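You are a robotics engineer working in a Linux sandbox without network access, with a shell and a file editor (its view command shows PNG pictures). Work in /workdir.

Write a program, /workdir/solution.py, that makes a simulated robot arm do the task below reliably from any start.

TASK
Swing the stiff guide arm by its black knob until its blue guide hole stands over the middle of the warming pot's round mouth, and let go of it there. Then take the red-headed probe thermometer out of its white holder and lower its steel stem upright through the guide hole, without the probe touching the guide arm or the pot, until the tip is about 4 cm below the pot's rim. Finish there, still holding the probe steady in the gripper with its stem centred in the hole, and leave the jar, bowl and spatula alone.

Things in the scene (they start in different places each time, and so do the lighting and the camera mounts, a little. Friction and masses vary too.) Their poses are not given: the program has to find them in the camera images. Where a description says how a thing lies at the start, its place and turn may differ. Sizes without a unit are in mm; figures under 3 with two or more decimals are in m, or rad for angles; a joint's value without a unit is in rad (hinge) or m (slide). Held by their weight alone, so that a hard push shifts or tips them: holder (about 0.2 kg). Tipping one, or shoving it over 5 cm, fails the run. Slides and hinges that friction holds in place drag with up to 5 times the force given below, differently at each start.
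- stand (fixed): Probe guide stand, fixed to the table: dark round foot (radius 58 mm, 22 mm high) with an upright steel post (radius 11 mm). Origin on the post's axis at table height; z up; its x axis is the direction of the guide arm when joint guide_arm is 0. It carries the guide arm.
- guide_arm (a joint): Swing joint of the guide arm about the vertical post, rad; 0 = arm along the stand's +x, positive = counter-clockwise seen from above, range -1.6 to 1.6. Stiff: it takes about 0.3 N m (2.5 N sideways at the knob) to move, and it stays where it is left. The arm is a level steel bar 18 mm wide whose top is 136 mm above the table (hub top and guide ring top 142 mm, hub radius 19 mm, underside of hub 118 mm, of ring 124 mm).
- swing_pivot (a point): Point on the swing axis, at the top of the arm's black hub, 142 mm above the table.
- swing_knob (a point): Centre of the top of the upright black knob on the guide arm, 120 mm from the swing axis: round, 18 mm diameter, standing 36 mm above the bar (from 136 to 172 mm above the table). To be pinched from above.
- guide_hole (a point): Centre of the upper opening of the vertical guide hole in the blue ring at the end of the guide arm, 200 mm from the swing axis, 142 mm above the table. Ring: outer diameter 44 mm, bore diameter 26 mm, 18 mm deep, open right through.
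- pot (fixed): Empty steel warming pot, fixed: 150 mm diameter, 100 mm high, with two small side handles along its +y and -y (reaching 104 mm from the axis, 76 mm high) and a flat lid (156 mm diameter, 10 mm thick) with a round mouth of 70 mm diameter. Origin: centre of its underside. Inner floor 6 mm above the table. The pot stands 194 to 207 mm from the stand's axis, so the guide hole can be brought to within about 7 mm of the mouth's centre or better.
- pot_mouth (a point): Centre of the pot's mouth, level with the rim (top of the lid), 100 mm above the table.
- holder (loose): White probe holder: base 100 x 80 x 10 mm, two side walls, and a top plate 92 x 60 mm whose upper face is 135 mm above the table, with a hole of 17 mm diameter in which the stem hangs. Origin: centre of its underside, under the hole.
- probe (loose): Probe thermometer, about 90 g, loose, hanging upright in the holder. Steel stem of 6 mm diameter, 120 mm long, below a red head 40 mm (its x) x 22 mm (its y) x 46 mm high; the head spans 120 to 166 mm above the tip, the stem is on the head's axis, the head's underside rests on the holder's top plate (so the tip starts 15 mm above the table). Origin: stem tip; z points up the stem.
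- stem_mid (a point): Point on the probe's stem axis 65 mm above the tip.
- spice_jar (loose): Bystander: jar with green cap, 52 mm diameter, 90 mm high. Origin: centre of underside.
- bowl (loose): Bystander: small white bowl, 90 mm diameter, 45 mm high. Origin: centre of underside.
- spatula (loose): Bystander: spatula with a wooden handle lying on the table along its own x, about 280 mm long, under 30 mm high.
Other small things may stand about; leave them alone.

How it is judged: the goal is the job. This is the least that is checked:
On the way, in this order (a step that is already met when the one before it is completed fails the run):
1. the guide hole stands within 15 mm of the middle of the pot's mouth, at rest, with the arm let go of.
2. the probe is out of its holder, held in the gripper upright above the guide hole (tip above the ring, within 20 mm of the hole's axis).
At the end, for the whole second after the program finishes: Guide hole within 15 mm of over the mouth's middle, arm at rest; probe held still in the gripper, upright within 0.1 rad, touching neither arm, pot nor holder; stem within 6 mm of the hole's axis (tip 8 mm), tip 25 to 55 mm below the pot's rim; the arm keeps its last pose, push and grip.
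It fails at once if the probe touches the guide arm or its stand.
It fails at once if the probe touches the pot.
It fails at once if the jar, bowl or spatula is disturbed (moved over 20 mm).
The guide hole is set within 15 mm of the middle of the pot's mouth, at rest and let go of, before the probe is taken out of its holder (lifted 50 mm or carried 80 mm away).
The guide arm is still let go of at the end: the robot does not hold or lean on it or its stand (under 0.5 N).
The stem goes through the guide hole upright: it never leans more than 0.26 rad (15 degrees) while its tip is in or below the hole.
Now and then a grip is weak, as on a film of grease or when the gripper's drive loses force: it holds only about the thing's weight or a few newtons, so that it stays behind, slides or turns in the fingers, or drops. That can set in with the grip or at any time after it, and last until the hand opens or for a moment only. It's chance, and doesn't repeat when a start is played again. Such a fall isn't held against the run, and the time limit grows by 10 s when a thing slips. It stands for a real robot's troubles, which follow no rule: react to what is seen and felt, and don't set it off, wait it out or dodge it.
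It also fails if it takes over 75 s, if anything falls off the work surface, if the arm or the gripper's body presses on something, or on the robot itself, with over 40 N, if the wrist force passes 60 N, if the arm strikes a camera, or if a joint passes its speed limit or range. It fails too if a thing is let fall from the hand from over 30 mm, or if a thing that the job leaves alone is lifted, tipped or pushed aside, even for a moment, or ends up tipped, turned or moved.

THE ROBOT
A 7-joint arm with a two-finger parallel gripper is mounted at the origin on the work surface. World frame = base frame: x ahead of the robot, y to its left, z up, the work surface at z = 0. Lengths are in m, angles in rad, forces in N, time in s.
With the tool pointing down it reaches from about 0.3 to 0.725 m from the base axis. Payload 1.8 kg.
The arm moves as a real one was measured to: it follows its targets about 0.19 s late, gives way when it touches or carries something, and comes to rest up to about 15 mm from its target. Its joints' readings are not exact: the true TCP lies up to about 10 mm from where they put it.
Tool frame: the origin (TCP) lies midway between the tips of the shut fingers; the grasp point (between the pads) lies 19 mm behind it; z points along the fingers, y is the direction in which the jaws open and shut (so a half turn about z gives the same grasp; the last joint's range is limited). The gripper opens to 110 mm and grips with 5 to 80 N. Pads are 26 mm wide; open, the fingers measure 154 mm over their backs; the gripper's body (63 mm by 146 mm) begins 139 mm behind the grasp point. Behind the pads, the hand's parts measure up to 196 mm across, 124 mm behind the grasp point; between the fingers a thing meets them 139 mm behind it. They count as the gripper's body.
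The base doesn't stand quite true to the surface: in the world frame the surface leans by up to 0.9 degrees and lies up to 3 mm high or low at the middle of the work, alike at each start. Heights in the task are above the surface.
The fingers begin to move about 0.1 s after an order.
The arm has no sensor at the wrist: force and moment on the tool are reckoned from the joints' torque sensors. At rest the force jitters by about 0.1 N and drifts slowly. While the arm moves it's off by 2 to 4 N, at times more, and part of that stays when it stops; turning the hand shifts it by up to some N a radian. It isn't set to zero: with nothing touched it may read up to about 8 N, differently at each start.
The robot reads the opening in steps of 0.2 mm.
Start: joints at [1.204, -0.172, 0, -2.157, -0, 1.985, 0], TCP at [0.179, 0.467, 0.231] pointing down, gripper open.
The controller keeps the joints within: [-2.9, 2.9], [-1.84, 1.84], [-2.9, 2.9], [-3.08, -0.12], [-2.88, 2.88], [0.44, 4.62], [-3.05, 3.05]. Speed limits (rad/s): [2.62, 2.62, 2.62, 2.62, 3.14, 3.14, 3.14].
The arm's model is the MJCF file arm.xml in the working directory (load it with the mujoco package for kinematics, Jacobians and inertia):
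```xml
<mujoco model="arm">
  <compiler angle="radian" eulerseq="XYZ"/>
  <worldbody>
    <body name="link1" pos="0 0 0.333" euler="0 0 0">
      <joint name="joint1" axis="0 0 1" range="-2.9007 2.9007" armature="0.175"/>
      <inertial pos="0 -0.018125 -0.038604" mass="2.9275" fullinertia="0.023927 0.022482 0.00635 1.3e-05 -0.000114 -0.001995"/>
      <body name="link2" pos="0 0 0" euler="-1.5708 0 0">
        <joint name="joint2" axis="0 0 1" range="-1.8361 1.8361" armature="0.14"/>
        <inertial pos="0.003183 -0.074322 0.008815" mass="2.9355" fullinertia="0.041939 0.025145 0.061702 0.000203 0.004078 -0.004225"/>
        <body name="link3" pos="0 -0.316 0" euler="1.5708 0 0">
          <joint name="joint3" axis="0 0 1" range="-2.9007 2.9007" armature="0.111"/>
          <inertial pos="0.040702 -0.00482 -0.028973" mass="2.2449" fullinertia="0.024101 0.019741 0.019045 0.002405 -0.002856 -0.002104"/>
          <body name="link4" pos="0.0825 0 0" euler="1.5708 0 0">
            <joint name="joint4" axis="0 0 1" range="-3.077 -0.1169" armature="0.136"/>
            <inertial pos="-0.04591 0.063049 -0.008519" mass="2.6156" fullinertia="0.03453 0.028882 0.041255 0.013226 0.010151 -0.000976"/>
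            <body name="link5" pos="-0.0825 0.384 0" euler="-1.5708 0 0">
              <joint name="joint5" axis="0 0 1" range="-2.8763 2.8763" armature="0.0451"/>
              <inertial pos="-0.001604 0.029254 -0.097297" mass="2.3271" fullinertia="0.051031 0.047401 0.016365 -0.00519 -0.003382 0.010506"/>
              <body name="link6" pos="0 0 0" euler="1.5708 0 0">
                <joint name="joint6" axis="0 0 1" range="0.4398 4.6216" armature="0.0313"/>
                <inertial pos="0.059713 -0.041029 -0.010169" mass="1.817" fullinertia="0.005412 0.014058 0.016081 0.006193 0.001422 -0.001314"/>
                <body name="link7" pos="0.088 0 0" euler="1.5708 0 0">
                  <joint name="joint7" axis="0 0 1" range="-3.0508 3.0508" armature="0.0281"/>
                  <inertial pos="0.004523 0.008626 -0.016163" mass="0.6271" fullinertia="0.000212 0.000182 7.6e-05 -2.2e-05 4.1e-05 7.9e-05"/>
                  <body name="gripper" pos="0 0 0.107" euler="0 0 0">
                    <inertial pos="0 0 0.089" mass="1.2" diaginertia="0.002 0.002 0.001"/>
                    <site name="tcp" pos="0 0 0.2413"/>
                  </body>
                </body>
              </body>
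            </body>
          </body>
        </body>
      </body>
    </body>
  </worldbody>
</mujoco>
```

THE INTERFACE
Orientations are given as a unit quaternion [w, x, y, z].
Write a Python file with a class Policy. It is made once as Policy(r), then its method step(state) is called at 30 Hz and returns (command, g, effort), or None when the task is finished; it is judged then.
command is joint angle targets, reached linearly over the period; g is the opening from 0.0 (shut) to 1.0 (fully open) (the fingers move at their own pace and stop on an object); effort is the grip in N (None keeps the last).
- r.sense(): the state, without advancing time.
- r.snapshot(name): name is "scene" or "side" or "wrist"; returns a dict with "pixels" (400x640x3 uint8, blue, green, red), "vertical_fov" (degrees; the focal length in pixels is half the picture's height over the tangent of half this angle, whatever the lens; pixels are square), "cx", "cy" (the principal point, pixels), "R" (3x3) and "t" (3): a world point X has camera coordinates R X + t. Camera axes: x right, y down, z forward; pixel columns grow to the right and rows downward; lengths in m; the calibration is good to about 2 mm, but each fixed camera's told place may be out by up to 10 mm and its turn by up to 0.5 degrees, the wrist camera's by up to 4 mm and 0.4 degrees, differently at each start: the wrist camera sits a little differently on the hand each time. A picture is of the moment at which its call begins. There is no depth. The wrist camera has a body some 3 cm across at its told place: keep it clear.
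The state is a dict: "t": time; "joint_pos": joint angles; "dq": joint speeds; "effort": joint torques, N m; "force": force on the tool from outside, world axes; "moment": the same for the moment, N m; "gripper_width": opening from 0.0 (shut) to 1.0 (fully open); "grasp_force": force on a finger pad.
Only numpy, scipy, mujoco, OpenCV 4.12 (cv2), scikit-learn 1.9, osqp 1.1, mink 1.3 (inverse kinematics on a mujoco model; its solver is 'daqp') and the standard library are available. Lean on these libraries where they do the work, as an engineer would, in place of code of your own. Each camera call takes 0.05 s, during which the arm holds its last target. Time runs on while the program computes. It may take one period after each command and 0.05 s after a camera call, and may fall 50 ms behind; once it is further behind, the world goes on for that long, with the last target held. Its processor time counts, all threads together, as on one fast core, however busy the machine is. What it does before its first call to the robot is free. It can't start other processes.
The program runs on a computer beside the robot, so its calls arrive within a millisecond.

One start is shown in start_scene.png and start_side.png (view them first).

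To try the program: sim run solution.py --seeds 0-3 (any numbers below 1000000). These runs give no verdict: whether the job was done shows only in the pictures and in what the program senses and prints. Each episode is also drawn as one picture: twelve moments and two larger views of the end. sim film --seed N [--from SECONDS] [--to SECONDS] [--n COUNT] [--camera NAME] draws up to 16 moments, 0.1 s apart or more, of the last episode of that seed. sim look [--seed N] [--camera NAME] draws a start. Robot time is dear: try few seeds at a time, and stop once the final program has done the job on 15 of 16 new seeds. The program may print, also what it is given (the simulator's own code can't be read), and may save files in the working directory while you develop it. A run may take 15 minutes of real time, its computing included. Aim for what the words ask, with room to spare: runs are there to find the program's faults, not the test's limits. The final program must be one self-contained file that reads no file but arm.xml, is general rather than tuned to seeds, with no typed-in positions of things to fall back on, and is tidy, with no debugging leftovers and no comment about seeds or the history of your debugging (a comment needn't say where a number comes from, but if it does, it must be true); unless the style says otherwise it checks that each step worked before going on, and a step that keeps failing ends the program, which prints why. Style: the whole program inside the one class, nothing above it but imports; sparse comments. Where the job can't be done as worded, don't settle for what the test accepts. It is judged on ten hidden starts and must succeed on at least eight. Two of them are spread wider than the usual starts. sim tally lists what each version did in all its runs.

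View /workdir/start_scene.png

View /workdir/start_side.png

```bash
cd /workdir; ls -la; sim --help; nproc; python -c "import sys;print(sys.version)"
```

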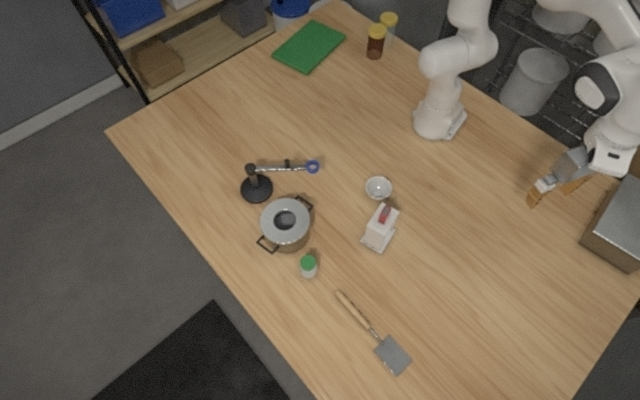

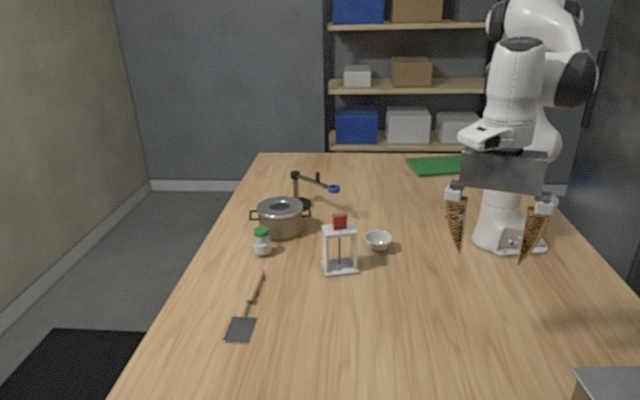

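```text
total 696
drwxr-xr-x  3 agent agent   4096 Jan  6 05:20 .
drwxr-xr-x 23 root  root    4096 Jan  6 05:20 ..
-rw-r--r--  1 agent agent   2518 Jan  1  1970 arm.xml
drwxr-xr-x  2 agent agent   4096 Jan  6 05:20 pics
-rw-r--r--  1 agent agent 345899 Jan  1  1970 start_scene.png
-rw-r--r--  1 agent agent 344365 Jan  1  1970 start_side.png
usage: sim [-h] {run,look,film,tally} ...

positional arguments:
  {run,look,film,tally}

options:
  -h, --help            show this help message and exit
4
3.13.15 (main, Aug  5 2026, 12:25:43) [GCC 15.3.0]
```

```bash
cd /workdir; for c in run look film tally; do sim $c --help; done; ls pics; sim look --seed 1; sim look --seed 1 --camera wrist
```

```text
usage: sim run [-h] [--seeds SEEDS] [--film] program

positional arguments:
  program

options:
  -h, --help     show this help message and exit
  --seeds SEEDS
  --film
usage: sim look [-h] [--seed SEED] [--camera CAMERA]

options:
  -h, --help       show this help message and exit
  --seed SEED
  --camera CAMERA
usage: sim film [-h] [--seed SEED] [--from START] [--to STOP] [--n N]
                [--camera CAMERA]

options:
  -h, --help       show this help message and exit
  --seed SEED
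  --from START
  --to STOP
  --n N
  --camera CAMERA
usage: sim tally [-h] [program]

positional arguments:
  program

options:
  -h, --help  show this help message and exit
picture: /workdir/pics/look_1.png
picture: /workdir/pics/look_2.png
```

View /workdir/pics/look_1.png

View /workdir/pics/look_2.png

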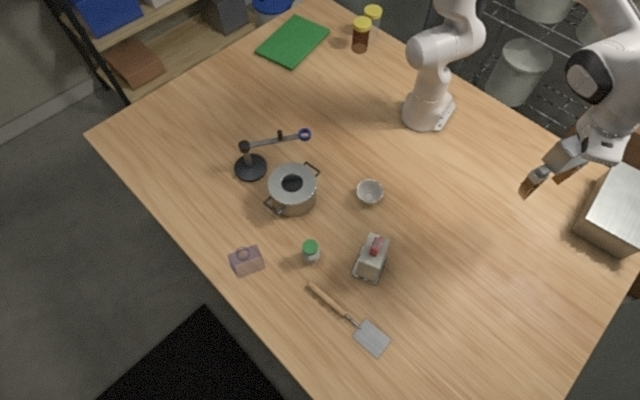

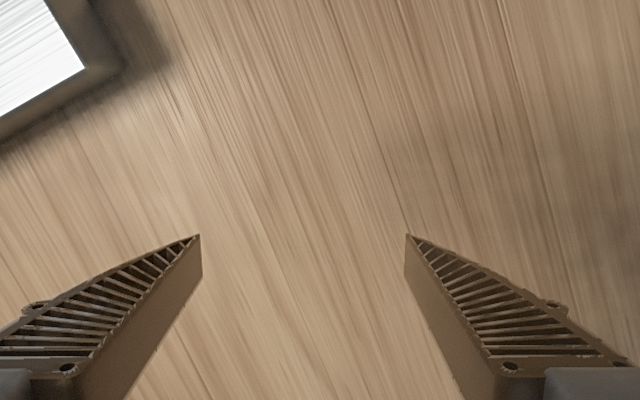

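```bash
mkdir -p /workdir/dev/data; cd /workdir; cat > dev/e0.py <<'E'
import numpy as np, mujoco, pickle, time, os
class Policy:
    def __init__(s, r):
        s.r=r
        m=mujoco.MjModel.from_xml_path('arm.xml'); d=mujoco.MjData(m)
        st=r.sense(); print(st)
        d.qpos[:]=st['joint_pos']; mujoco.mj_kinematics(m,d)
        p=d.site_xpos[0]; R=d.site_xmat[0].reshape(3,3)
        print(p,R)
        out={}
        for n in ('scene','side','wrist'):
            c=r.snapshot(n); out[n]=c
            Rc=np.array(c['R']);t=np.array(c['t'])
            print(n,{k:v for k,v in c.items() if k!='pixels'}, -Rc.T@t)
        print('cam in tool', R.T@(-Rc.T@t-p), R.T@Rc.T)
        pickle.dump(out,open('dev/data/s_%d.pkl'%(time.time()*1000),'wb'))
    def step(s,st): return None
E
sim run dev/e0.py --seeds 0; ls dev/data
```

```text
seed 0: ran (1.45 s)
  peaks (forces smoothed over 0.04 s; joint_speed as a share of its limit): {'wrist_N': 0.05, 'joint_speed': 0.0}
  printed:
    {'t': 0.0, 'joint_pos': array([ 1.20396007e+00, -1.72319696e-01, -4.43061967e-04, -2.15563900e+00,
           -1.05713427e-07,  1.98530981e+00,  2.83551048e-06]), 'dq': array([-3.41176912e-03, -1.16026955e-03, -2.58068038e-03,  9.64659363e-05,
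            1.70082996e-03,  5.50880230e-03,  4.92244228e-04]), 'effort': array([  1.0446331 , -27.97716569,   0.93085042,  25.26068429,
             1.0814301 ,   2.22924552,  -0.15289935]), 'force': array([ 1.76865303,  1.43890964, -2.28511549]), 'moment': array([ 0.17600922, -0.39923979, -0.11655438]), 'grasp_force': 0.0, 'gripper_width': 1.0007239819004525}
    [0.17975785 0.46726654 0.23196714] [[ 3.59072278e-01  9.33309538e-01  6.37159092e-04]
     [ 9.33307633e-01 -3.59072834e-01  1.88759450e-03]
     [ 1.99049647e-03 -8.31174118e-05 -9.99998016e-01]]
    scene {'vertical_fov': 57.17982889768045, 'cx': 321.6264513531415, 'cy': 196.54654737443548, 'R': array([[-7.33971296e-01,  6.79180397e-01,  3.53174080e-04],
           [ 5.96088019e-01,  6.44424739e-01, -4.78952847e-01],
           [-3.25522979e-01, -3.51327119e-01, -8.77840558e-01]]), 't': array([ 0.39399663, -0.28132229,  1.441205  ])} [0.9260204  0.42003065 1.13026894]
    side {'vertical_fov': 49.670232196574005, 'cx': 315.9064698540531, 'cy': 200.38155992485036, 'R': array([[-0.99573364, -0.09185373,  0.0087986 ],
           [-0.04764202,  0.43010384, -0.90152145],
           [ 0.07902379, -0.89809442, -0.43264496]]), 't': array([0.56662197, 0.13016917, 1.39110101])} [0.460476   1.24540013 0.71421766]
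    wrist {'vertical_fov': 49.814217661723674, 'cx': 317.2204219662148, 'cy': 205.88516950103886, 'R': array([[ 9.33339587e-01, -3.58994027e-01, -7.10158342e-04],
           [-3.47935871e-01, -9.05073442e-01,  2.44505000e-01],
           [-8.84185800e-02, -2.27959106e-01, -9.69647771e-01]]), 't': array([-0.00487104,  0.45452393,  0.58223974])} [0.21417232 0.54235572 0.45343063]
    cam in tool [ 0.0828794   0.00513846 -0.22129938] [[ 8.30927624e-05 -9.69159391e-01 -2.46434715e-01]
     [ 9.99999800e-01  2.35095840e-04 -5.87387190e-04]
     [ 6.27207587e-04 -2.46434617e-01  9.69159216e-01]]
1 run
s_1799212912341.pkl
```

```bash
cd /workdir; cat > dev/e1.py <<'E'
import numpy as np, mujoco, pickle, time, os, mink, cv2
from scipy.spatial.transform import Rotation as Rot
class Policy:
    def __init__(s, r):
        s.r=r
        s.m=mujoco.MjModel.from_xml_path('arm.xml'); s.d=mujoco.MjData(s.m)
        s.cfg=mink.Configuration(s.m)
        s.task=mink.FrameTask('tcp','site',1.0,0.5); s.post=mink.PostureTask(s.m,cost=np.array([0,0,.02,0,0,0,0]))
        s.post.set_target(np.zeros(7))
        s.st=r.sense(); s.q=np.array(s.st['joint_pos']); s.cfg.update(s.q)
        s.p,R=s.fk(s.q); s.yaw=np.arctan2(R[1,0],R[0,0])
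        s.log=[]; s.shots=[]; s.g=1.0
        s.gen=s.run()
    def fk(s,q):
        s.d.qpos[:]=q; mujoco.mj_kinematics(s.m,s.d); return s.d.site_xpos[0].copy(), s.d.site_xmat[0].reshape(3,3).copy()
    def ik(s,p,yaw):
        c,n=np.cos(yaw),np.sin(yaw); R=np.array([[c,n,0],[n,-c,0],[0,0,-1]])
        s.task.set_target(mink.SE3.from_rotation_and_translation(mink.SO3.from_matrix(R),p))
        for i in range(2):
            s.cfg.integrate_inplace(mink.solve_ik(s.cfg,[s.task,s.post],1.0,'daqp',damping=1e-6),1.0)
        return s.cfg.q.copy()
    def move(s,p,yaw,T):
        p0,y0=s.p.copy(),s.yaw; n=int(T*30)
        for i in range(1,n+1):
            u=i/n; u=u**3*(10-15*u+6*u*u)
            s.p=p0+(np.array(p)-p0)*u; s.yaw=y0+(yaw-y0)*u; s.q=s.ik(s.p,s.yaw); yield
    def wait(s,T):
        for i in range(int(T*30)): yield
    def shot(s,n):
        st=s.r.sense(); c=s.r.snapshot(n); c['name']=n; c['st']=st; s.shots.append(c); return c
    def run(s):
        for n in ('scene','side','wrist'): s.shot(n)
        yield from s.move([.45,.12,.40],0.,2.2); yield from s.wait(.7); s.shot('wrist'); print(s.fk(s.st['joint_pos'])[0]-s.p)
        yield from s.move([.47,-.12,.40],0.,1.2); yield from s.wait(.7); s.shot('wrist'); print(s.fk(s.st['joint_pos'])[0]-s.p)
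        yield from s.move([.52,-.15,.27],0.,1.); yield from s.wait(.7); s.shot('wrist'); print(s.fk(s.st['joint_pos'])[0]-s.p)
        s.g=0
        yield from s.move([.52,.15,.27],0.,1.4); yield from s.wait(.7); s.shot('wrist'); print(s.fk(s.st['joint_pos'])[0]-s.p)
        pickle.dump((s.shots,s.log),open('dev/data/e1_%d.pkl'%(time.time()*1000),'wb'))
    def step(s,st):
        s.st=st
        try: next(s.gen)
        except StopIteration: return None
        s.log.append((st,s.q.copy()))
        return s.q,s.g,20
E
time sim run dev/e1.py --seeds 0-3; ls dev/data
```

```bash
cd /workdir; for i in 4 5 6 7 8 9 10 11 12 13 14 15; do sim look --seed $i --camera scene; done; python - <<'E'
import cv2,numpy as np
ims=[cv2.imread(f'pics/look_{i}.png') for i in range(3,15)]
cv2.imwrite('dev/m.png',np.vstack([np.hstack([im[40:400,100:540] for im in ims[i:i+4]]) for i in (0,4,8)]))
E
```

```text
seed 0: ran (10.25 s)
  peaks (forces smoothed over 0.04 s; joint_speed as a share of its limit): {'wrist_N': 1.99, 'joint_speed': 0.33}
  printed:
    [ 0.00586369  0.00130492 -0.00202202]
    [ 0.00523083  0.00015314 -0.0018273 ]
    [ 0.00129643  0.00151408 -0.00201122]
    [-0.00391418 -0.00302871  0.00024662]
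seed 1: ran (10.25 s)
  peaks (forces smoothed over 0.04 s; joint_speed as a share of its limit): {'wrist_N': 1.99, 'joint_speed': 0.33}
  printed:
    [ 0.00586393  0.00130482 -0.00202203]
    [ 0.00523062  0.00015292 -0.00182683]
    [ 0.0012987   0.00151651 -0.00200972]
    [-0.00391445 -0.00302748  0.00024611]
seed 2: ran (10.25 s)
  peaks (forces smoothed over 0.04 s; joint_speed as a share of its limit): {'wrist_N': 1.99, 'joint_speed': 0.33}
  printed:
    [ 0.00586348  0.00130469 -0.0020215 ]
    [ 0.00523173  0.000153   -0.00182706]
    [ 0.00129753  0.00151489 -0.00201072]
    [-0.0039155  -0.00302758  0.00024488]
seed 3: ran (10.25 s)
  peaks (forces smoothed over 0.04 s; joint_speed as a share of its limit): {'wrist_N': 1.99, 'joint_speed': 0.33}
  printed:
    [ 0.00586532  0.00130434 -0.00201919]
    [ 0.00523145  0.00015395 -0.00182804]
    [ 0.00129705  0.0015148  -0.00200899]
    [-0.00391398 -0.00302882  0.00024594]
seed 0 drawn, picture: /workdir/pics/film_5_0.png
seed 1 drawn, picture: /workdir/pics/film_5_1.png
seed 2 drawn, picture: /workdir/pics/film_5_2.png
seed 3 drawn, picture: /workdir/pics/film_5_3.png
4 run
e1_1799212968038.pkl
e1_1799212968501.pkl
e1_1799212969092.pkl
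e1_1799212969563.pkl
s_1799212912341.pkl

real	0m12.238s
user	0m0.026s
sys	0m0.004s
```

```text
picture: /workdir/pics/look_3.png
picture: /workdir/pics/look_4.png
picture: /workdir/pics/look_5.png
picture: /workdir/pics/look_6.png
picture: /workdir/pics/look_7.png
picture: /workdir/pics/look_8.png
picture: /workdir/pics/look_9.png
picture: /workdir/pics/look_10.png
picture: /workdir/pics/look_11.png
picture: /workdir/pics/look_12.png
picture: /workdir/pics/look_13.png
picture: /workdir/pics/look_14.png
```

View /workdir/dev/m.png

```bash
cd /workdir; python - <<'E'
import cv2,numpy as np,pickle,glob
rows=[]
for f in sorted(glob.glob('dev/data/e1_*')):
    sh,log=pickle.load(open(f,'rb'))
    rows.append(np.hstack([c['pixels'] for c in sh[4:]]))
    print([ (round(c['vertical_fov'],1),round(c['cx']),round(c['cy'])) for c in sh[:3]])
cv2.imwrite('dev/m2.png',np.vstack(rows))
E
```

View /workdir/dev/m2.png

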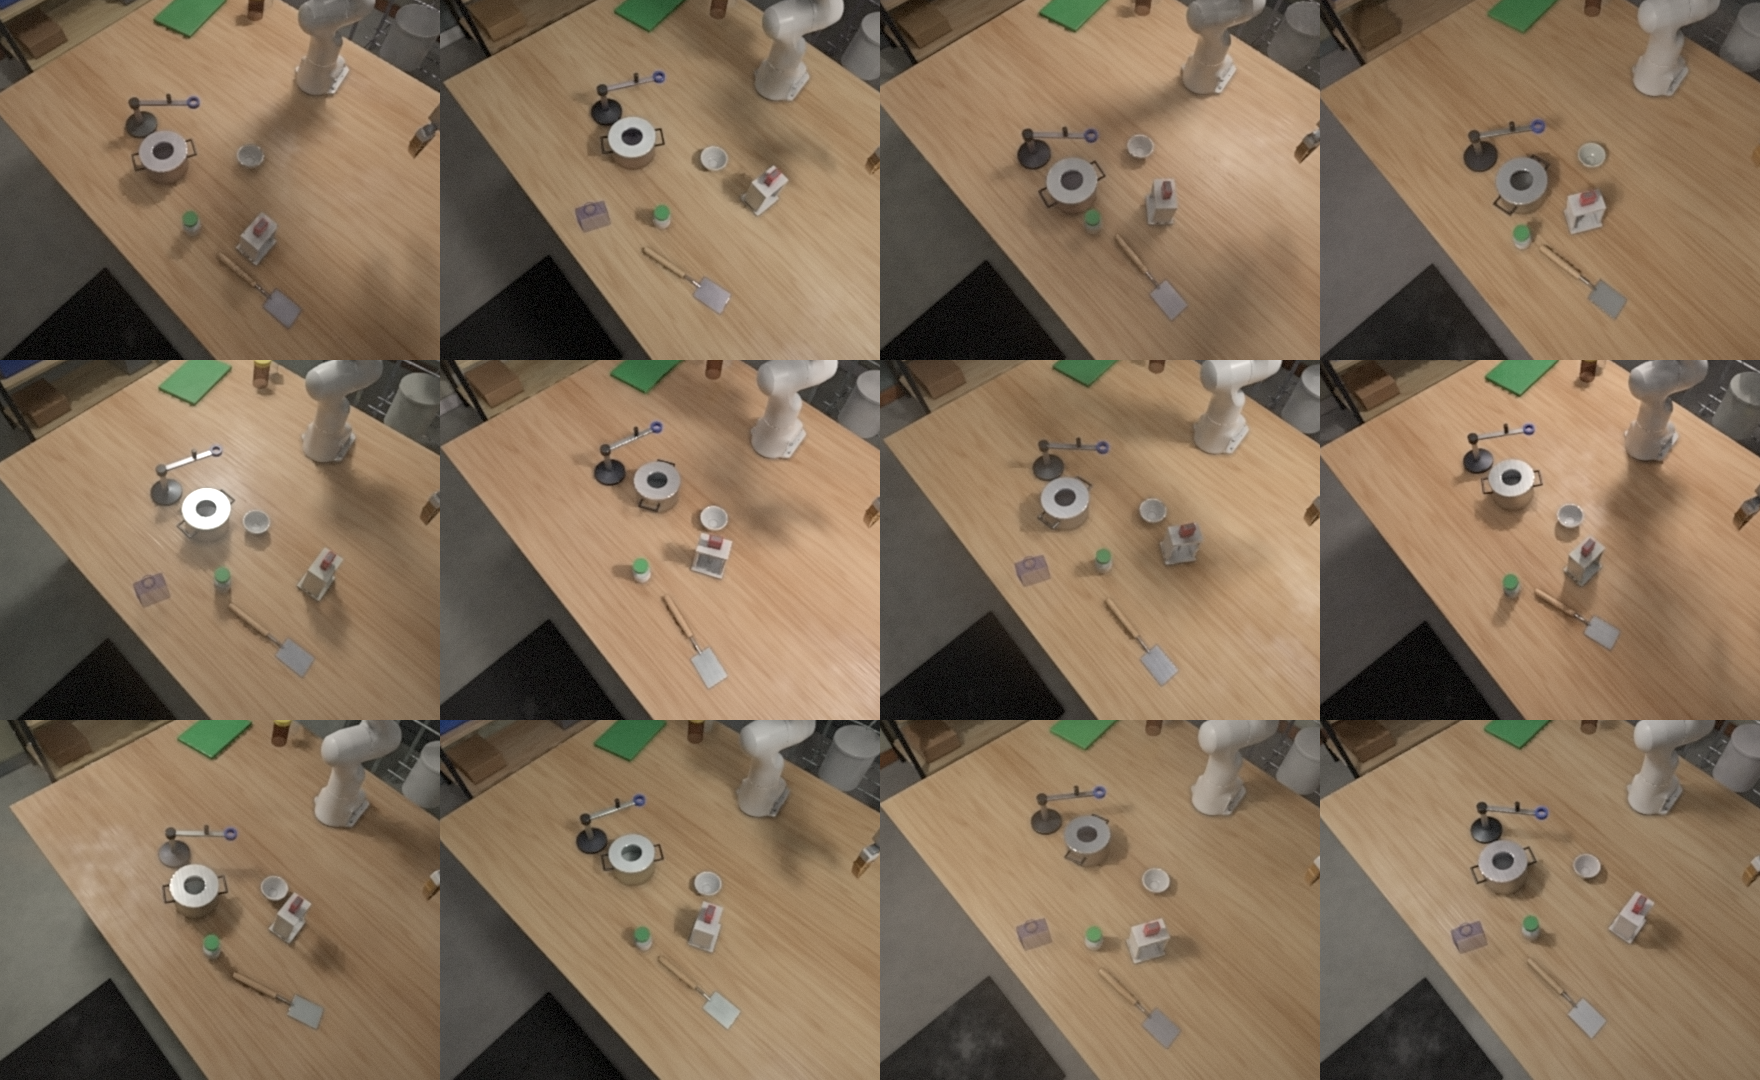

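```text
[(57.2, 322, 197), (49.7, 316, 200), (49.8, 317, 206)]
[(57.2, 322, 197), (49.7, 316, 200), (49.8, 317, 206)]
[(57.2, 322, 197), (49.7, 316, 200), (49.8, 317, 206)]
[(57.2, 322, 197), (49.7, 316, 200), (49.8, 317, 206)]
```

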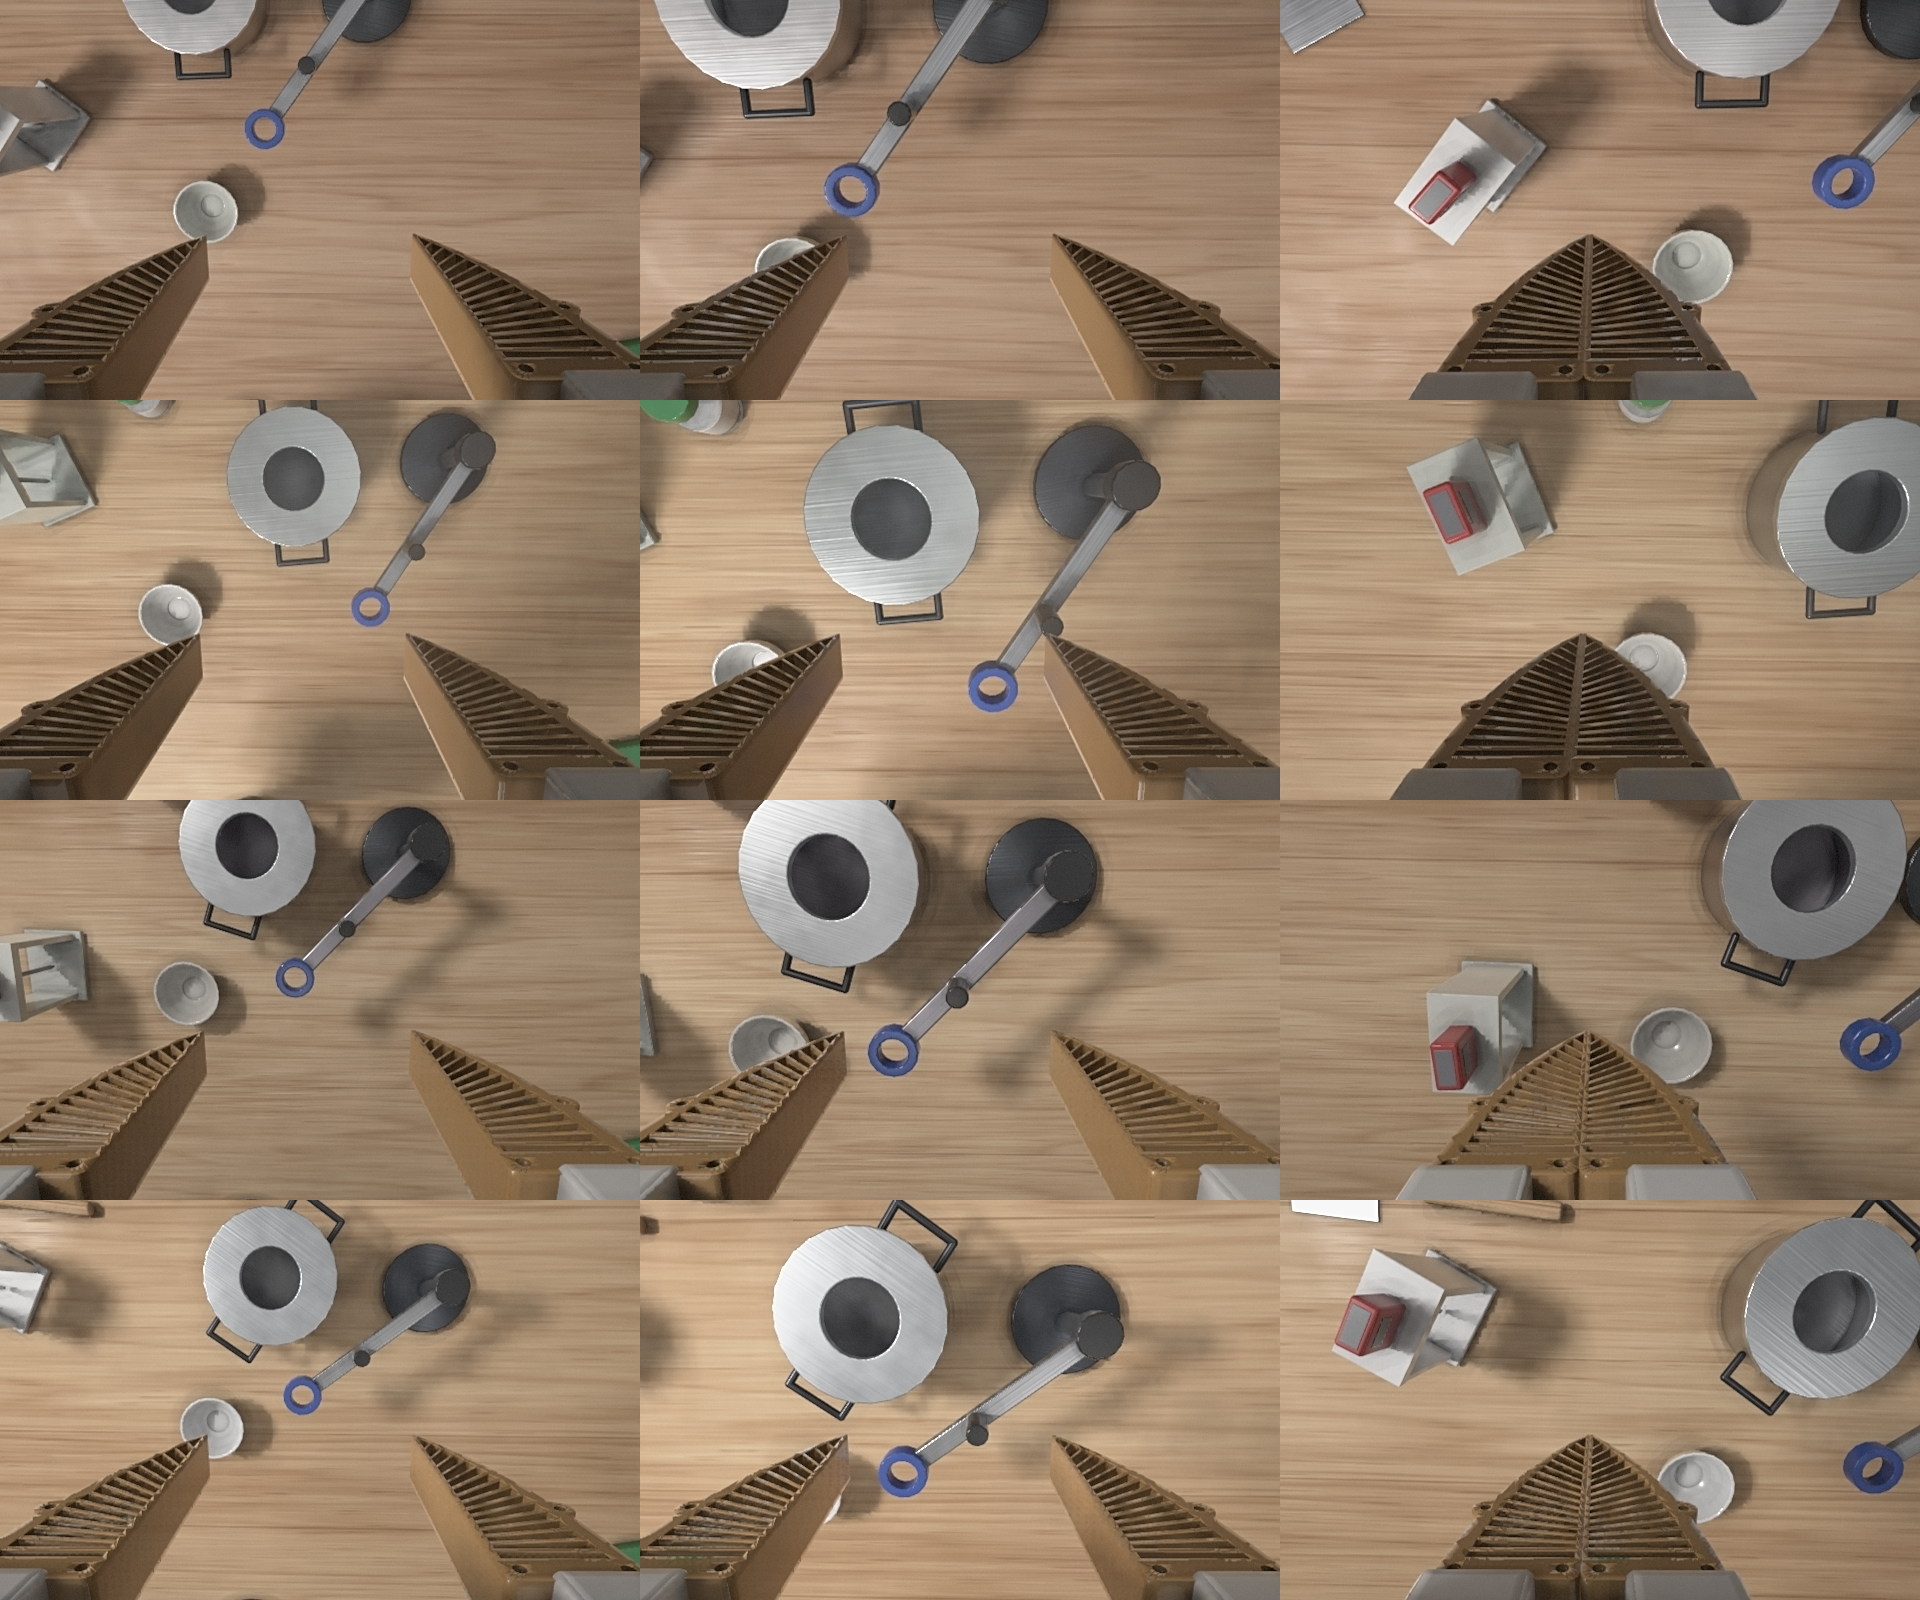

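```bash
cd /workdir; python - <<'E'
import cv2,numpy as np,pickle,glob,mujoco
from scipy.spatial.transform import Rotation as Rot
np.set_printoptions(precision=4,suppress=True,linewidth=200)
m=mujoco.MjModel.from_xml_path('arm.xml'); d=mujoco.MjData(m)
def fk(q):
    d.qpos[:]=q; mujoco.mj_kinematics(m,d); return d.site_xpos[0].copy(), d.site_xmat[0].reshape(3,3).copy()
for f in sorted(glob.glob('dev/data/e1_*')):
    sh,log=pickle.load(open(f,'rb'))
    for c in sh[2:]:
        p,R=fk(c['st']['joint_pos']); Rc,t=c['R'],c['t']
        print(R.T@(-Rc.T@t-p), Rot.from_matrix(R.T@Rc.T).as_euler('xyz',degrees=True), c['st']['force'])
    print()
for st,q in log[::4]:
    print(round(st['t'],2), (st['joint_pos']-q)*1000, (fk(st['joint_pos'])[0]-fk(q)[0])*1000, st['force'].round(1), round(st['gripper_width'],3), round(st['grasp_force'],1))
E
python -c "import matplotlib" 
```

```text
[ 0.0829  0.0051 -0.2213] [-14.2666  -0.0359  89.995 ] [ 1.8075  1.3892 -2.3181]
[ 0.0829  0.0051 -0.2213] [-14.2665  -0.0359  89.9954] [ 7.9784 -5.2348 -4.2521]
[ 0.0829  0.0051 -0.2213] [-14.2668  -0.0359  89.9953] [ 6.7807 -5.8301 -3.8409]
[ 0.0829  0.0051 -0.2213] [-14.2667  -0.0359  89.995 ] [ 8.4835 -3.8978 -3.6854]
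[ 0.0829  0.0051 -0.2213] [-14.2668  -0.0359  89.9951] [ 7.2    -5.0509 -2.4625]

[ 0.0829  0.0051 -0.2213] [-14.2669  -0.036   89.9956] [-0.2477 -2.8    -0.6692]
[ 0.0829  0.0051 -0.2213] [-14.2666  -0.036   89.9954] [-7.6359 -0.711  -2.1749]
[ 0.0829  0.0051 -0.2213] [-14.2669  -0.036   89.9952] [-8.1026 -2.5058 -1.3013]
[ 0.0829  0.0051 -0.2213] [-14.267   -0.0361  89.9955] [-8.0485 -1.4459 -0.9205]
[ 0.0829  0.0051 -0.2213] [-14.2667  -0.0358  89.9951] [-7.6254 -1.5049  0.2475]

[ 0.0829  0.0051 -0.2213] [-14.2669  -0.0358  89.9951] [1.0174 0.9069 1.839 ]
[ 0.0829  0.0051 -0.2213] [-14.2671  -0.0358  89.9952] [ 0.3762 -2.5618 -0.803 ]
[ 0.0829  0.0051 -0.2213] [-14.2668  -0.0359  89.9955] [-1.2519 -1.6408  0.7788]
[ 0.0829  0.0051 -0.2213] [-14.267   -0.0359  89.9952] [1.7319 0.023  2.0002]
[ 0.0829  0.0051 -0.2213] [-14.2668  -0.036   89.9952] [ 0.8275 -1.2466 -1.5535]

[ 0.0829  0.0051 -0.2213] [-14.2669  -0.0362  89.9955] [-0.1677  0.0264 -2.5016]
[ 0.0829  0.0051 -0.2213] [-14.2667  -0.036   89.9953] [-1.9863 -1.9696 -2.5226]
[ 0.0829  0.0051 -0.2213] [-14.2671  -0.036   89.9953] [ 0.2662 -1.2758 -1.0077]
[ 0.0829  0.0051 -0.2213] [-14.2668  -0.0359  89.995 ] [-1.3146 -1.8337 -2.6716]
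[ 0.0829  0.0051 -0.2213] [-14.2665  -0.0358  89.995 ] [-1.9704 -2.4841 -3.238 ]

0.0 [ 0.4443 -1.9632 -0.4444 -2.5758  0.0064  2.6072 -0.037 ] [-0.0092  0.0118 -0.0057] [-0.1  0.1 -2.3] 1.001 0.0
0.28 [ 3.3358  1.0557 -0.445  -1.0168  0.0092  4.0664 -1.7604] [-1.0457  1.3434 -0.6501] [-0.2 -0.  -2.5] 1.001 0.0
0.42 [15.5773 13.9457 -0.6502  5.4626  0.0043 10.4742 -9.0968] [-5.2571  6.9976 -3.4379] [-0.2  0.2 -2.2] 1.001 0.0
0.55 [ 37.4099  40.2833  -0.8151  17.8184   0.0098  24.532  -24.034 ] [-12.0934  18.1809  -9.3086] [-1.3  0.  -1.7] 1.001 0.0
0.68 [ 65.5583  75.6856  -1.4926  33.6318   0.0086  47.4867 -41.8317] [-18.8594  34.4771 -16.7954] [-0.1  1.5 -3.3] 1.001 0.0
0.82 [ 97.4545 107.0888  -3.0836  47.505    0.0064  64.4629 -54.1858] [-25.2792  50.1432 -23.0225] [-0.6  0.2 -4. ] 1.001 0.0
0.95 [130.2863 122.8964  -5.644   50.4222   0.0077  74.3833 -61.3223] [-30.7246  62.2733 -26.8652] [-1.4  1.  -2.2] 1.001 0.0
1.08 [160.3058 117.2743  -9.0688  35.9327   0.0062  81.8394 -63.7202] [-34.5687  69.9078 -29.0324] [-1.6 -1.3 -1.7] 1.001 0.0
1.22 [182.7128  91.4486 -12.8771   6.5342   0.0073  86.4141 -63.1602] [-36.6775  72.7786 -29.9838] [-0.7  1.  -1.9] 1.001 0.0
1.35 [192.5706  48.5548 -16.3437 -38.5699   0.0077  92.3528 -62.3773] [-37.7475  70.4229 -31.6647] [-0.9 -0.7 -2.7] 1.001 0.0
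1.48 [187.089    2.0858 -18.405  -81.7323   0.0039  92.8859 -62.8506] [-37.5635  64.1973 -31.9454] [-1.1 -2.3 -3.8] 1.001 0.0
1.62 [ 167.5885  -34.958   -18.8348 -109.3076    0.0072   88.7345  -63.8696] [-34.7083  55.9758 -29.1946] [-0.9 -0.4 -3.8] 1.001 0.0
1.75 [ 138.4617  -63.1151  -18.855  -124.2241    0.0068   82.9926  -63.5704] [-30.3822  45.0837 -23.9978] [-1.8 -3.6 -4. ] 1.001 0.0
1.88 [ 105.0079  -74.8811  -18.8538 -121.3953    0.007    73.8434  -59.9233] [-24.4073  32.7366 -17.5613] [-1.6 -2.2 -2. ] 1.001 0.0
2.02 [  72.2754  -67.2909  -18.8568 -101.3616    0.0077   63.0732  -52.2147] [-16.1587  20.7362 -11.7865] [-1.2 -2.  -2.3] 1.001 0.0
2.15 [ 43.8683 -47.4084 -18.8532 -71.3977   0.0059  51.4183 -41.9867] [-6.9817 10.1578 -7.3239] [-2.7 -2.4 -2.1] 1.001 0.0
2.28 [ 23.3689 -25.7123 -18.8351 -41.9848   0.0077  40.7985 -32.045 ] [ 0.9052  2.4759 -4.2322] [-3.  -1.2 -1.9] 1.001 0.0
2.42 [ 13.8657 -11.5079 -17.7941 -23.8161   0.0074  34.2344 -24.9623] [ 5.2264 -0.504  -2.8011] [-2.2 -1.8 -1.3] 1.001 0.0
2.55 [ 12.308   -6.0379 -15.6123 -17.1631   0.0059  31.4644 -20.0988] [ 6.2525  0.0607 -2.4513] [-2.7 -1.3 -3.4] 1.001 0.0
2.68 [ 12.309   -5.2582 -13.4323 -15.7584   0.0055  30.3024 -17.1612] [ 6.0047  1.0573 -2.2532] [-2.6 -1.9 -2.5] 1.001 0.0
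2.82 [ 12.305   -5.2596 -12.7795 -15.2596   0.0068  29.731  -16.2358] [ 5.8607  1.3354 -2.0671] [-2.  -2.  -2.3] 1.001 0.0
2.95 [ 12.2519  -5.2596 -12.7817 -15.1444   0.0081  29.6403 -16.1573] [ 5.8661  1.3101 -2.0206] [-2.  -2.  -2.5] 1.001 0.0
3.13 [ 13.0449  -5.0548 -12.7814 -14.9421   0.0061  29.6279 -15.3259] [ 5.8311  1.6824 -2.0219] [-2.  -2.  -2.6] 1.001 0.0
3.27 [ 30.2258  -0.8891 -12.7795 -10.8348   0.008   29.6638   1.9991] [ 5.1614  9.7584 -2.0229] [-2.  -1.9 -2.4] 1.001 0.0
3.4 [ 76.4977   8.8407 -12.6136  -1.3106   0.0053  29.2334  53.31  ] [ 3.5459 31.349  -2.0848] [-0.8 -0.5 -2.4] 1.001 0.0
3.53 [136.4251  16.6549 -12.0783   6.2869   0.0085  27.4007 126.1496] [ 2.4144 58.9787 -2.276 ] [-2.1 -0.9 -1.8] 1.001 0.0
3.67 [180.6974  12.18   -12.0475   1.9432   0.0078  25.0615 175.3869] [ 3.3517 78.8986 -2.4828] [-2.5 -0.2 -2.6] 1.001 0.0
3.8 [188.4268  -7.7693 -12.0661 -17.6233   0.0059  24.4184 186.7828] [ 4.6642 82.413  -2.5066] [-2.   0.1 -0.8] 1.001 0.0
3.93 [159.156  -34.3134 -13.0152 -44.0841   0.0096  24.4489 160.3455] [ 2.5282 69.1938 -2.4504] [-1.9 -1.4 -2. ] 1.001 0.0
4.07 [106.7455 -46.2862 -14.5009 -55.3837   0.0069  24.9118 109.4167] [-0.4616 44.9372 -1.8662] [-0.8 -2.4 -1.6] 1.001 0.0
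4.2 [ 51.0386 -35.6108 -14.5639 -44.4315   0.0078  25.1856  54.6239] [-1.0033 18.2909 -1.5972] [-4.1 -2.  -0.9] 1.001 0.0
4.33 [ 16.5506 -17.5147 -14.5636 -27.2623   0.0069  25.2015  19.2335] [ 0.7218  0.7829 -2.1386] [ 0.1 -2.7 -2.4] 1.001 0.0
4.47 [ 10.1499  -7.0951 -14.3192 -17.8443   0.0082  25.2029  10.6022] [ 3.0167 -2.9048 -2.7247] [ 0.5 -0.9 -1.2] 1.001 0.0
4.6 [ 10.1495  -4.4036 -10.0838 -14.8152   0.0092  25.2014  10.581 ] [ 4.4708 -1.1305 -2.5925] [-0.  -0.6 -0.5] 1.001 0.0
4.73 [ 10.1495  -4.3954  -7.3762 -13.7426   0.0068  25.2028  10.5817] [ 5.071   0.0907 -2.0826] [ 0.1 -1.1 -0.6] 1.001 0.0
4.87 [ 10.146   -4.3945  -7.1679 -13.2433   0.0067  25.2009  10.5798] [ 5.2215  0.1564 -1.8449] [ 0.3 -1.2 -1. ] 1.001 0.0
5.0 [ 10.1597  -4.4238  -7.1705 -13.1175   0.006   25.0869  10.5926] [ 5.2141  0.1636 -1.7813] [ 0.3 -1.3 -1. ] 1.001 0.0
5.18 [11.3614 -7.2995 -7.1701 -4.1806  0.0098 13.2682 11.7971] [3.4559 1.2181 2.7863] [ 0.3 -1.3 -1. ] 1.001 0.0
5.32 [ 15.6559 -18.4523  -7.1701  26.3986   0.0059 -29.2425  16.0915] [-2.8734  5.0326 18.9901] [ 0.  -1.  -0.6] 1.001 0.0
5.45 [ 21.7133 -35.2872  -7.1713  69.843    0.0081 -97.7161  22.9606] [-13.0451  10.8819  42.1927] [-2.2 -0.3  0.2] 1.001 0.0
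5.58 [  24.9929  -53.4128   -7.1684   90.0302    0.008  -137.3555   27.3551] [-17.6633  14.1292  58.2046] [-3.9 -0.6 -0.2] 1.001 0.0
5.72 [  23.7201  -59.0487   -7.1709   76.832     0.0068 -129.4442   26.6097] [-15.3787  13.2273  56.3616] [-1.9 -2.6 -0.7] 1.001 0.0
5.85 [ 19.2227 -41.2867  -7.1688  50.1989   0.0073 -91.0342  22.4315] [-9.7414  9.4568 38.127 ] [-2.  -2.  -2.3] 1.001 0.0
5.98 [ 13.985   -7.8709  -7.1699  28.8144   0.008  -45.4224  17.3905] [-3.3508  4.8122 14.0924] [-2.  -2.3 -3.6] 1.001 0.0
6.12 [ 10.9207  16.6241  -7.1692  21.3804   0.0071 -21.0007  14.3946] [ 0.3898  2.0294 -0.5988] [-1.8 -1.  -3.4] 1.001 0.0
6.25 [ 10.4715  20.97    -7.1706  21.3425   0.007  -17.6708  13.8912] [ 1.1583  1.5547 -2.6962] [-1.3 -1.2 -2.1] 1.001 0.0
6.38 [ 10.4709  19.9942  -7.1699  21.346    0.0062 -17.4902  13.8912] [ 1.2817  1.5198 -2.1509] [-1.2 -2.  -2.5] 1.001 0.0
6.52 [ 10.4694  19.7311  -7.1713  21.3456   0.0067 -17.4896  13.8882] [ 1.2979  1.5139 -2.0085] [-1.5 -1.9 -2.7] 1.001 0.0
6.65 [ 10.472   19.7307  -7.1731  21.3455   0.0091 -17.4925  13.8929] [ 1.2973  1.5153 -2.0085] [-1.4 -1.9 -2.7] 1.001 0.0
6.83 [  9.9346  19.9885  -7.1691  21.6392   0.0065 -17.5321  13.3551] [ 1.2965  1.2142 -2.0108] [-1.3 -1.9 -2.6] 1.001 0.0
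6.97 [ -1.9598  25.5317  -7.1687  28.0484   0.0059 -18.395    1.4541] [ 1.2983 -5.4614 -2.0102] [-1.3 -1.9 -2.7] 0.871 0.0
7.1 [-38.8234  40.7818  -5.6387  45.7975   0.0059 -20.6806 -35.4205] [  1.5379 -25.094   -1.8925] [-2.  -2.9 -2.9] 0.402 0.0
7.23 [-93.6855  60.2098  -2.3944  69.6429   0.007  -23.5155 -97.9605] [  3.5243 -53.2986  -1.0061] [-3.8 -4.3 -2.5] 0.037 0.0
7.37 [-142.1624   69.0359   -0.5256   80.9483    0.0083  -25.547  -150.9837] [  6.5614 -77.4255  -0.221 ] [-2.  -2.3 -2.8] 0.004 0.0
7.5 [-170.6275   58.0947    3.9514   69.0961    0.0054  -25.9835 -179.255 ] [  8.7855 -88.4322   0.0771] [-2.8 -3.4 -3.2] 0.004 0.0
7.63 [-172.184    32.7982    9.8386   41.7363    0.0078  -24.7021 -179.2365] [  8.9842 -85.1756   0.4972] [-2.7 -2.5 -3.6] 0.004 0.0
7.77 [-147.9598    7.3605   14.2959   14.1439    0.0087  -21.8969 -154.003 ] [  6.9206 -70.5366   0.9682] [-3.2 -1.  -2.1] 0.004 0.0
7.9 [-106.1205  -12.0305   15.7659   -8.0376    0.0086  -16.3622 -112.5572] [  2.1173 -48.8919   1.1697] [-2.5 -2.2 -3.2] 0.004 0.0
8.03 [-59.8912 -21.307   15.8107 -19.5582   0.0086 -10.9528 -66.5879] [ -3.6942 -25.4758   1.1192] [-1.7 -0.3 -3.1] 0.004 0.0
8.17 [-24.4987 -17.4461  15.808  -16.082    0.0071  -9.814  -30.1398] [-6.8768 -6.9123  0.8305] [-2.7 -1.5 -2.5] 0.004 0.0
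8.3 [-12.3651 -10.7544  15.8085  -9.3199   0.0086  -9.8082 -15.818 ] [-6.5609 -0.0747  0.4802] [-3.1 -1.2 -2.9] 0.004 0.0
8.43 [-12.2333  -6.8947  13.1085  -5.7215   0.0088  -9.8089 -14.9449] [-5.0892 -1.0564  0.1288] [-1.9 -2.1 -2.9] 0.004 0.0
8.57 [-12.2377  -5.6294   9.5921  -4.4534   0.0068  -9.8105 -14.9432] [-4.1825 -2.7383  0.0557] [-2.2 -2.4 -3.1] 0.004 0.0
8.7 [-12.2347  -5.5622   8.9278  -4.1266   0.0057  -9.8122 -14.9436] [-3.9702 -3.0429  0.1753] [-2.3 -2.4 -3.1] 0.004 0.0
8.83 [-12.2369  -5.5613   8.927   -3.9889   0.0091  -9.8122 -14.9438] [-3.9193 -3.029   0.2404] [-2.1 -2.7 -3.1] 0.004 0.0
Traceback (most recent call last):
  File "<string>", line 1, in <module>
    import matplotlib
ModuleNotFoundError: No module named 'matplotlib'
```

```bash
cd /workdir; cat > dev/e2.py <<'E'
import numpy as np, pickle, time
class Policy:
    def __init__(s, r):
        s.q0=np.array(r.sense()['joint_pos']); s.log=[]; s.k=0
        rs=np.random.RandomState(0); s.f=rs.uniform(.15,1.2,(3,7)); s.f[0]=rs.uniform(.1,.3,7)
    def step(s,st):
        t=s.k/30; s.k+=1
        if t>12:
            pickle.dump(s.log,open('dev/data/e2.pkl','wb')); return None
        u=min(t/2,1); u=u*u*(3-2*u)
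        q=s.q0+u*np.array([-1.1,.25,0,.45,0,-.2,0])
        a=np.array([.07,.025,.015])[:,None]*np.array([1,.7,1,.7,1.3,1.3,1.5])
        q=q+u*(a*np.sin(2*np.pi*s.f*t)).sum(0)
        s.log.append((st,q)); return q,1.0,None
E
sim run dev/e2.py --seeds 0 | head -3
cat > dev/fit.py <<'E'
import numpy as np,pickle,mujoco
from scipy.optimize import least_squares
np.set_printoptions(precision=3,suppress=True,linewidth=200)
log=pickle.load(open('dev/data/e2.pkl','rb'))
m=mujoco.MjModel.from_xml_path('arm.xml'); d=mujoco.MjData(m); m.opt.gravity[:]=0; m.opt.timestep=1/300
Q=np.array([l[0]['joint_pos'] for l in log]); C=np.array([l[1] for l in log]); T=np.arange(len(C))/30
bid=m.body('gripper').id
def sim(x):
    Kq,Dq,F=np.exp(x[:7]),np.exp(x[7:14]),np.exp(x[14:21]); kx=np.repeat(np.exp(x[21:23]),3); dx=np.repeat(np.exp(x[23:25]),3); dl=x[25]
    m.dof_frictionloss[:]=F; m.dof_damping[:]=Dq; m.dof_solimp[:,:2]=.9999;m.dof_solref[:,0]=.007
    mujoco.mj_resetData(m,d); d.qpos[:]=Q[0]; out=[]; J=np.zeros((6,7))
    ts=np.arange(len(C)*10)/300; CC=np.array([np.interp(ts-dl-1/30,T,C[:,j]) for j in range(7)]).T
    for i in range(len(ts)):
        if i%10==0: out.append(d.qpos.copy())
        mujoco.mj_step1(m,d); mujoco.mj_jacBody(m,d,J[:3],J[3:],bid)
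        e=CC[i]-d.qpos
        d.qfrc_applied[:]=Kq*e+J.T@(kx*(J@e)-dx*(J@d.qvel))
        mujoco.mj_step2(m,d)
    return np.array(out)
x0=np.r_[np.log([40,30,50,25,35,25,10,4,6,5,5,3,2,1,1,1,1,1,.7,.7,.3,400,15,37,2]),0.03]
r=least_squares(lambda x:np.r_[(sim(x)-Q).ravel()*1000,(x-x0)*2],x0,diff_step=None,max_nfev=25,x_scale=np.r_[np.ones(25),.05],jac=lambda x:(lambda f0:np.array([(np.r_[(sim(x+h)-Q).ravel()*1000,(x+h-x0)*2]-f0)/h.sum() for h in np.diag(np.r_[np.ones(25)*.02,.002])]).T)(np.r_[(sim(x)-Q).ravel()*1000,(x-x0)*2]))
print(np.exp(r.x[:25]),r.x[25]); print((sim(r.x)-Q).std(0)*1000); np.save('dev/arm.npy',r.x)
E
time python dev/fit.py
```

```text
seed 0: ran (13.33 s)
  peaks (forces smoothed over 0.04 s; joint_speed as a share of its limit): {'wrist_N': 2.22, 'joint_speed': 0.33}
seed 0 drawn, picture: /workdir/pics/film_6_0.png
[ 35.91    8.394  39.064  14.047  48.657  15.668   7.059   5.349   3.231   5.53    2.538   5.916   1.412   0.919   0.636   0.474   0.518   0.636   1.031   0.505   0.222 350.25    7.789  34.133
   1.153] 0.054412498471631945
[1.022 4.675 0.755 4.722 1.224 2.101 1.159]

real	0m23.748s
user	0m29.612s
sys	0m0.064s
```

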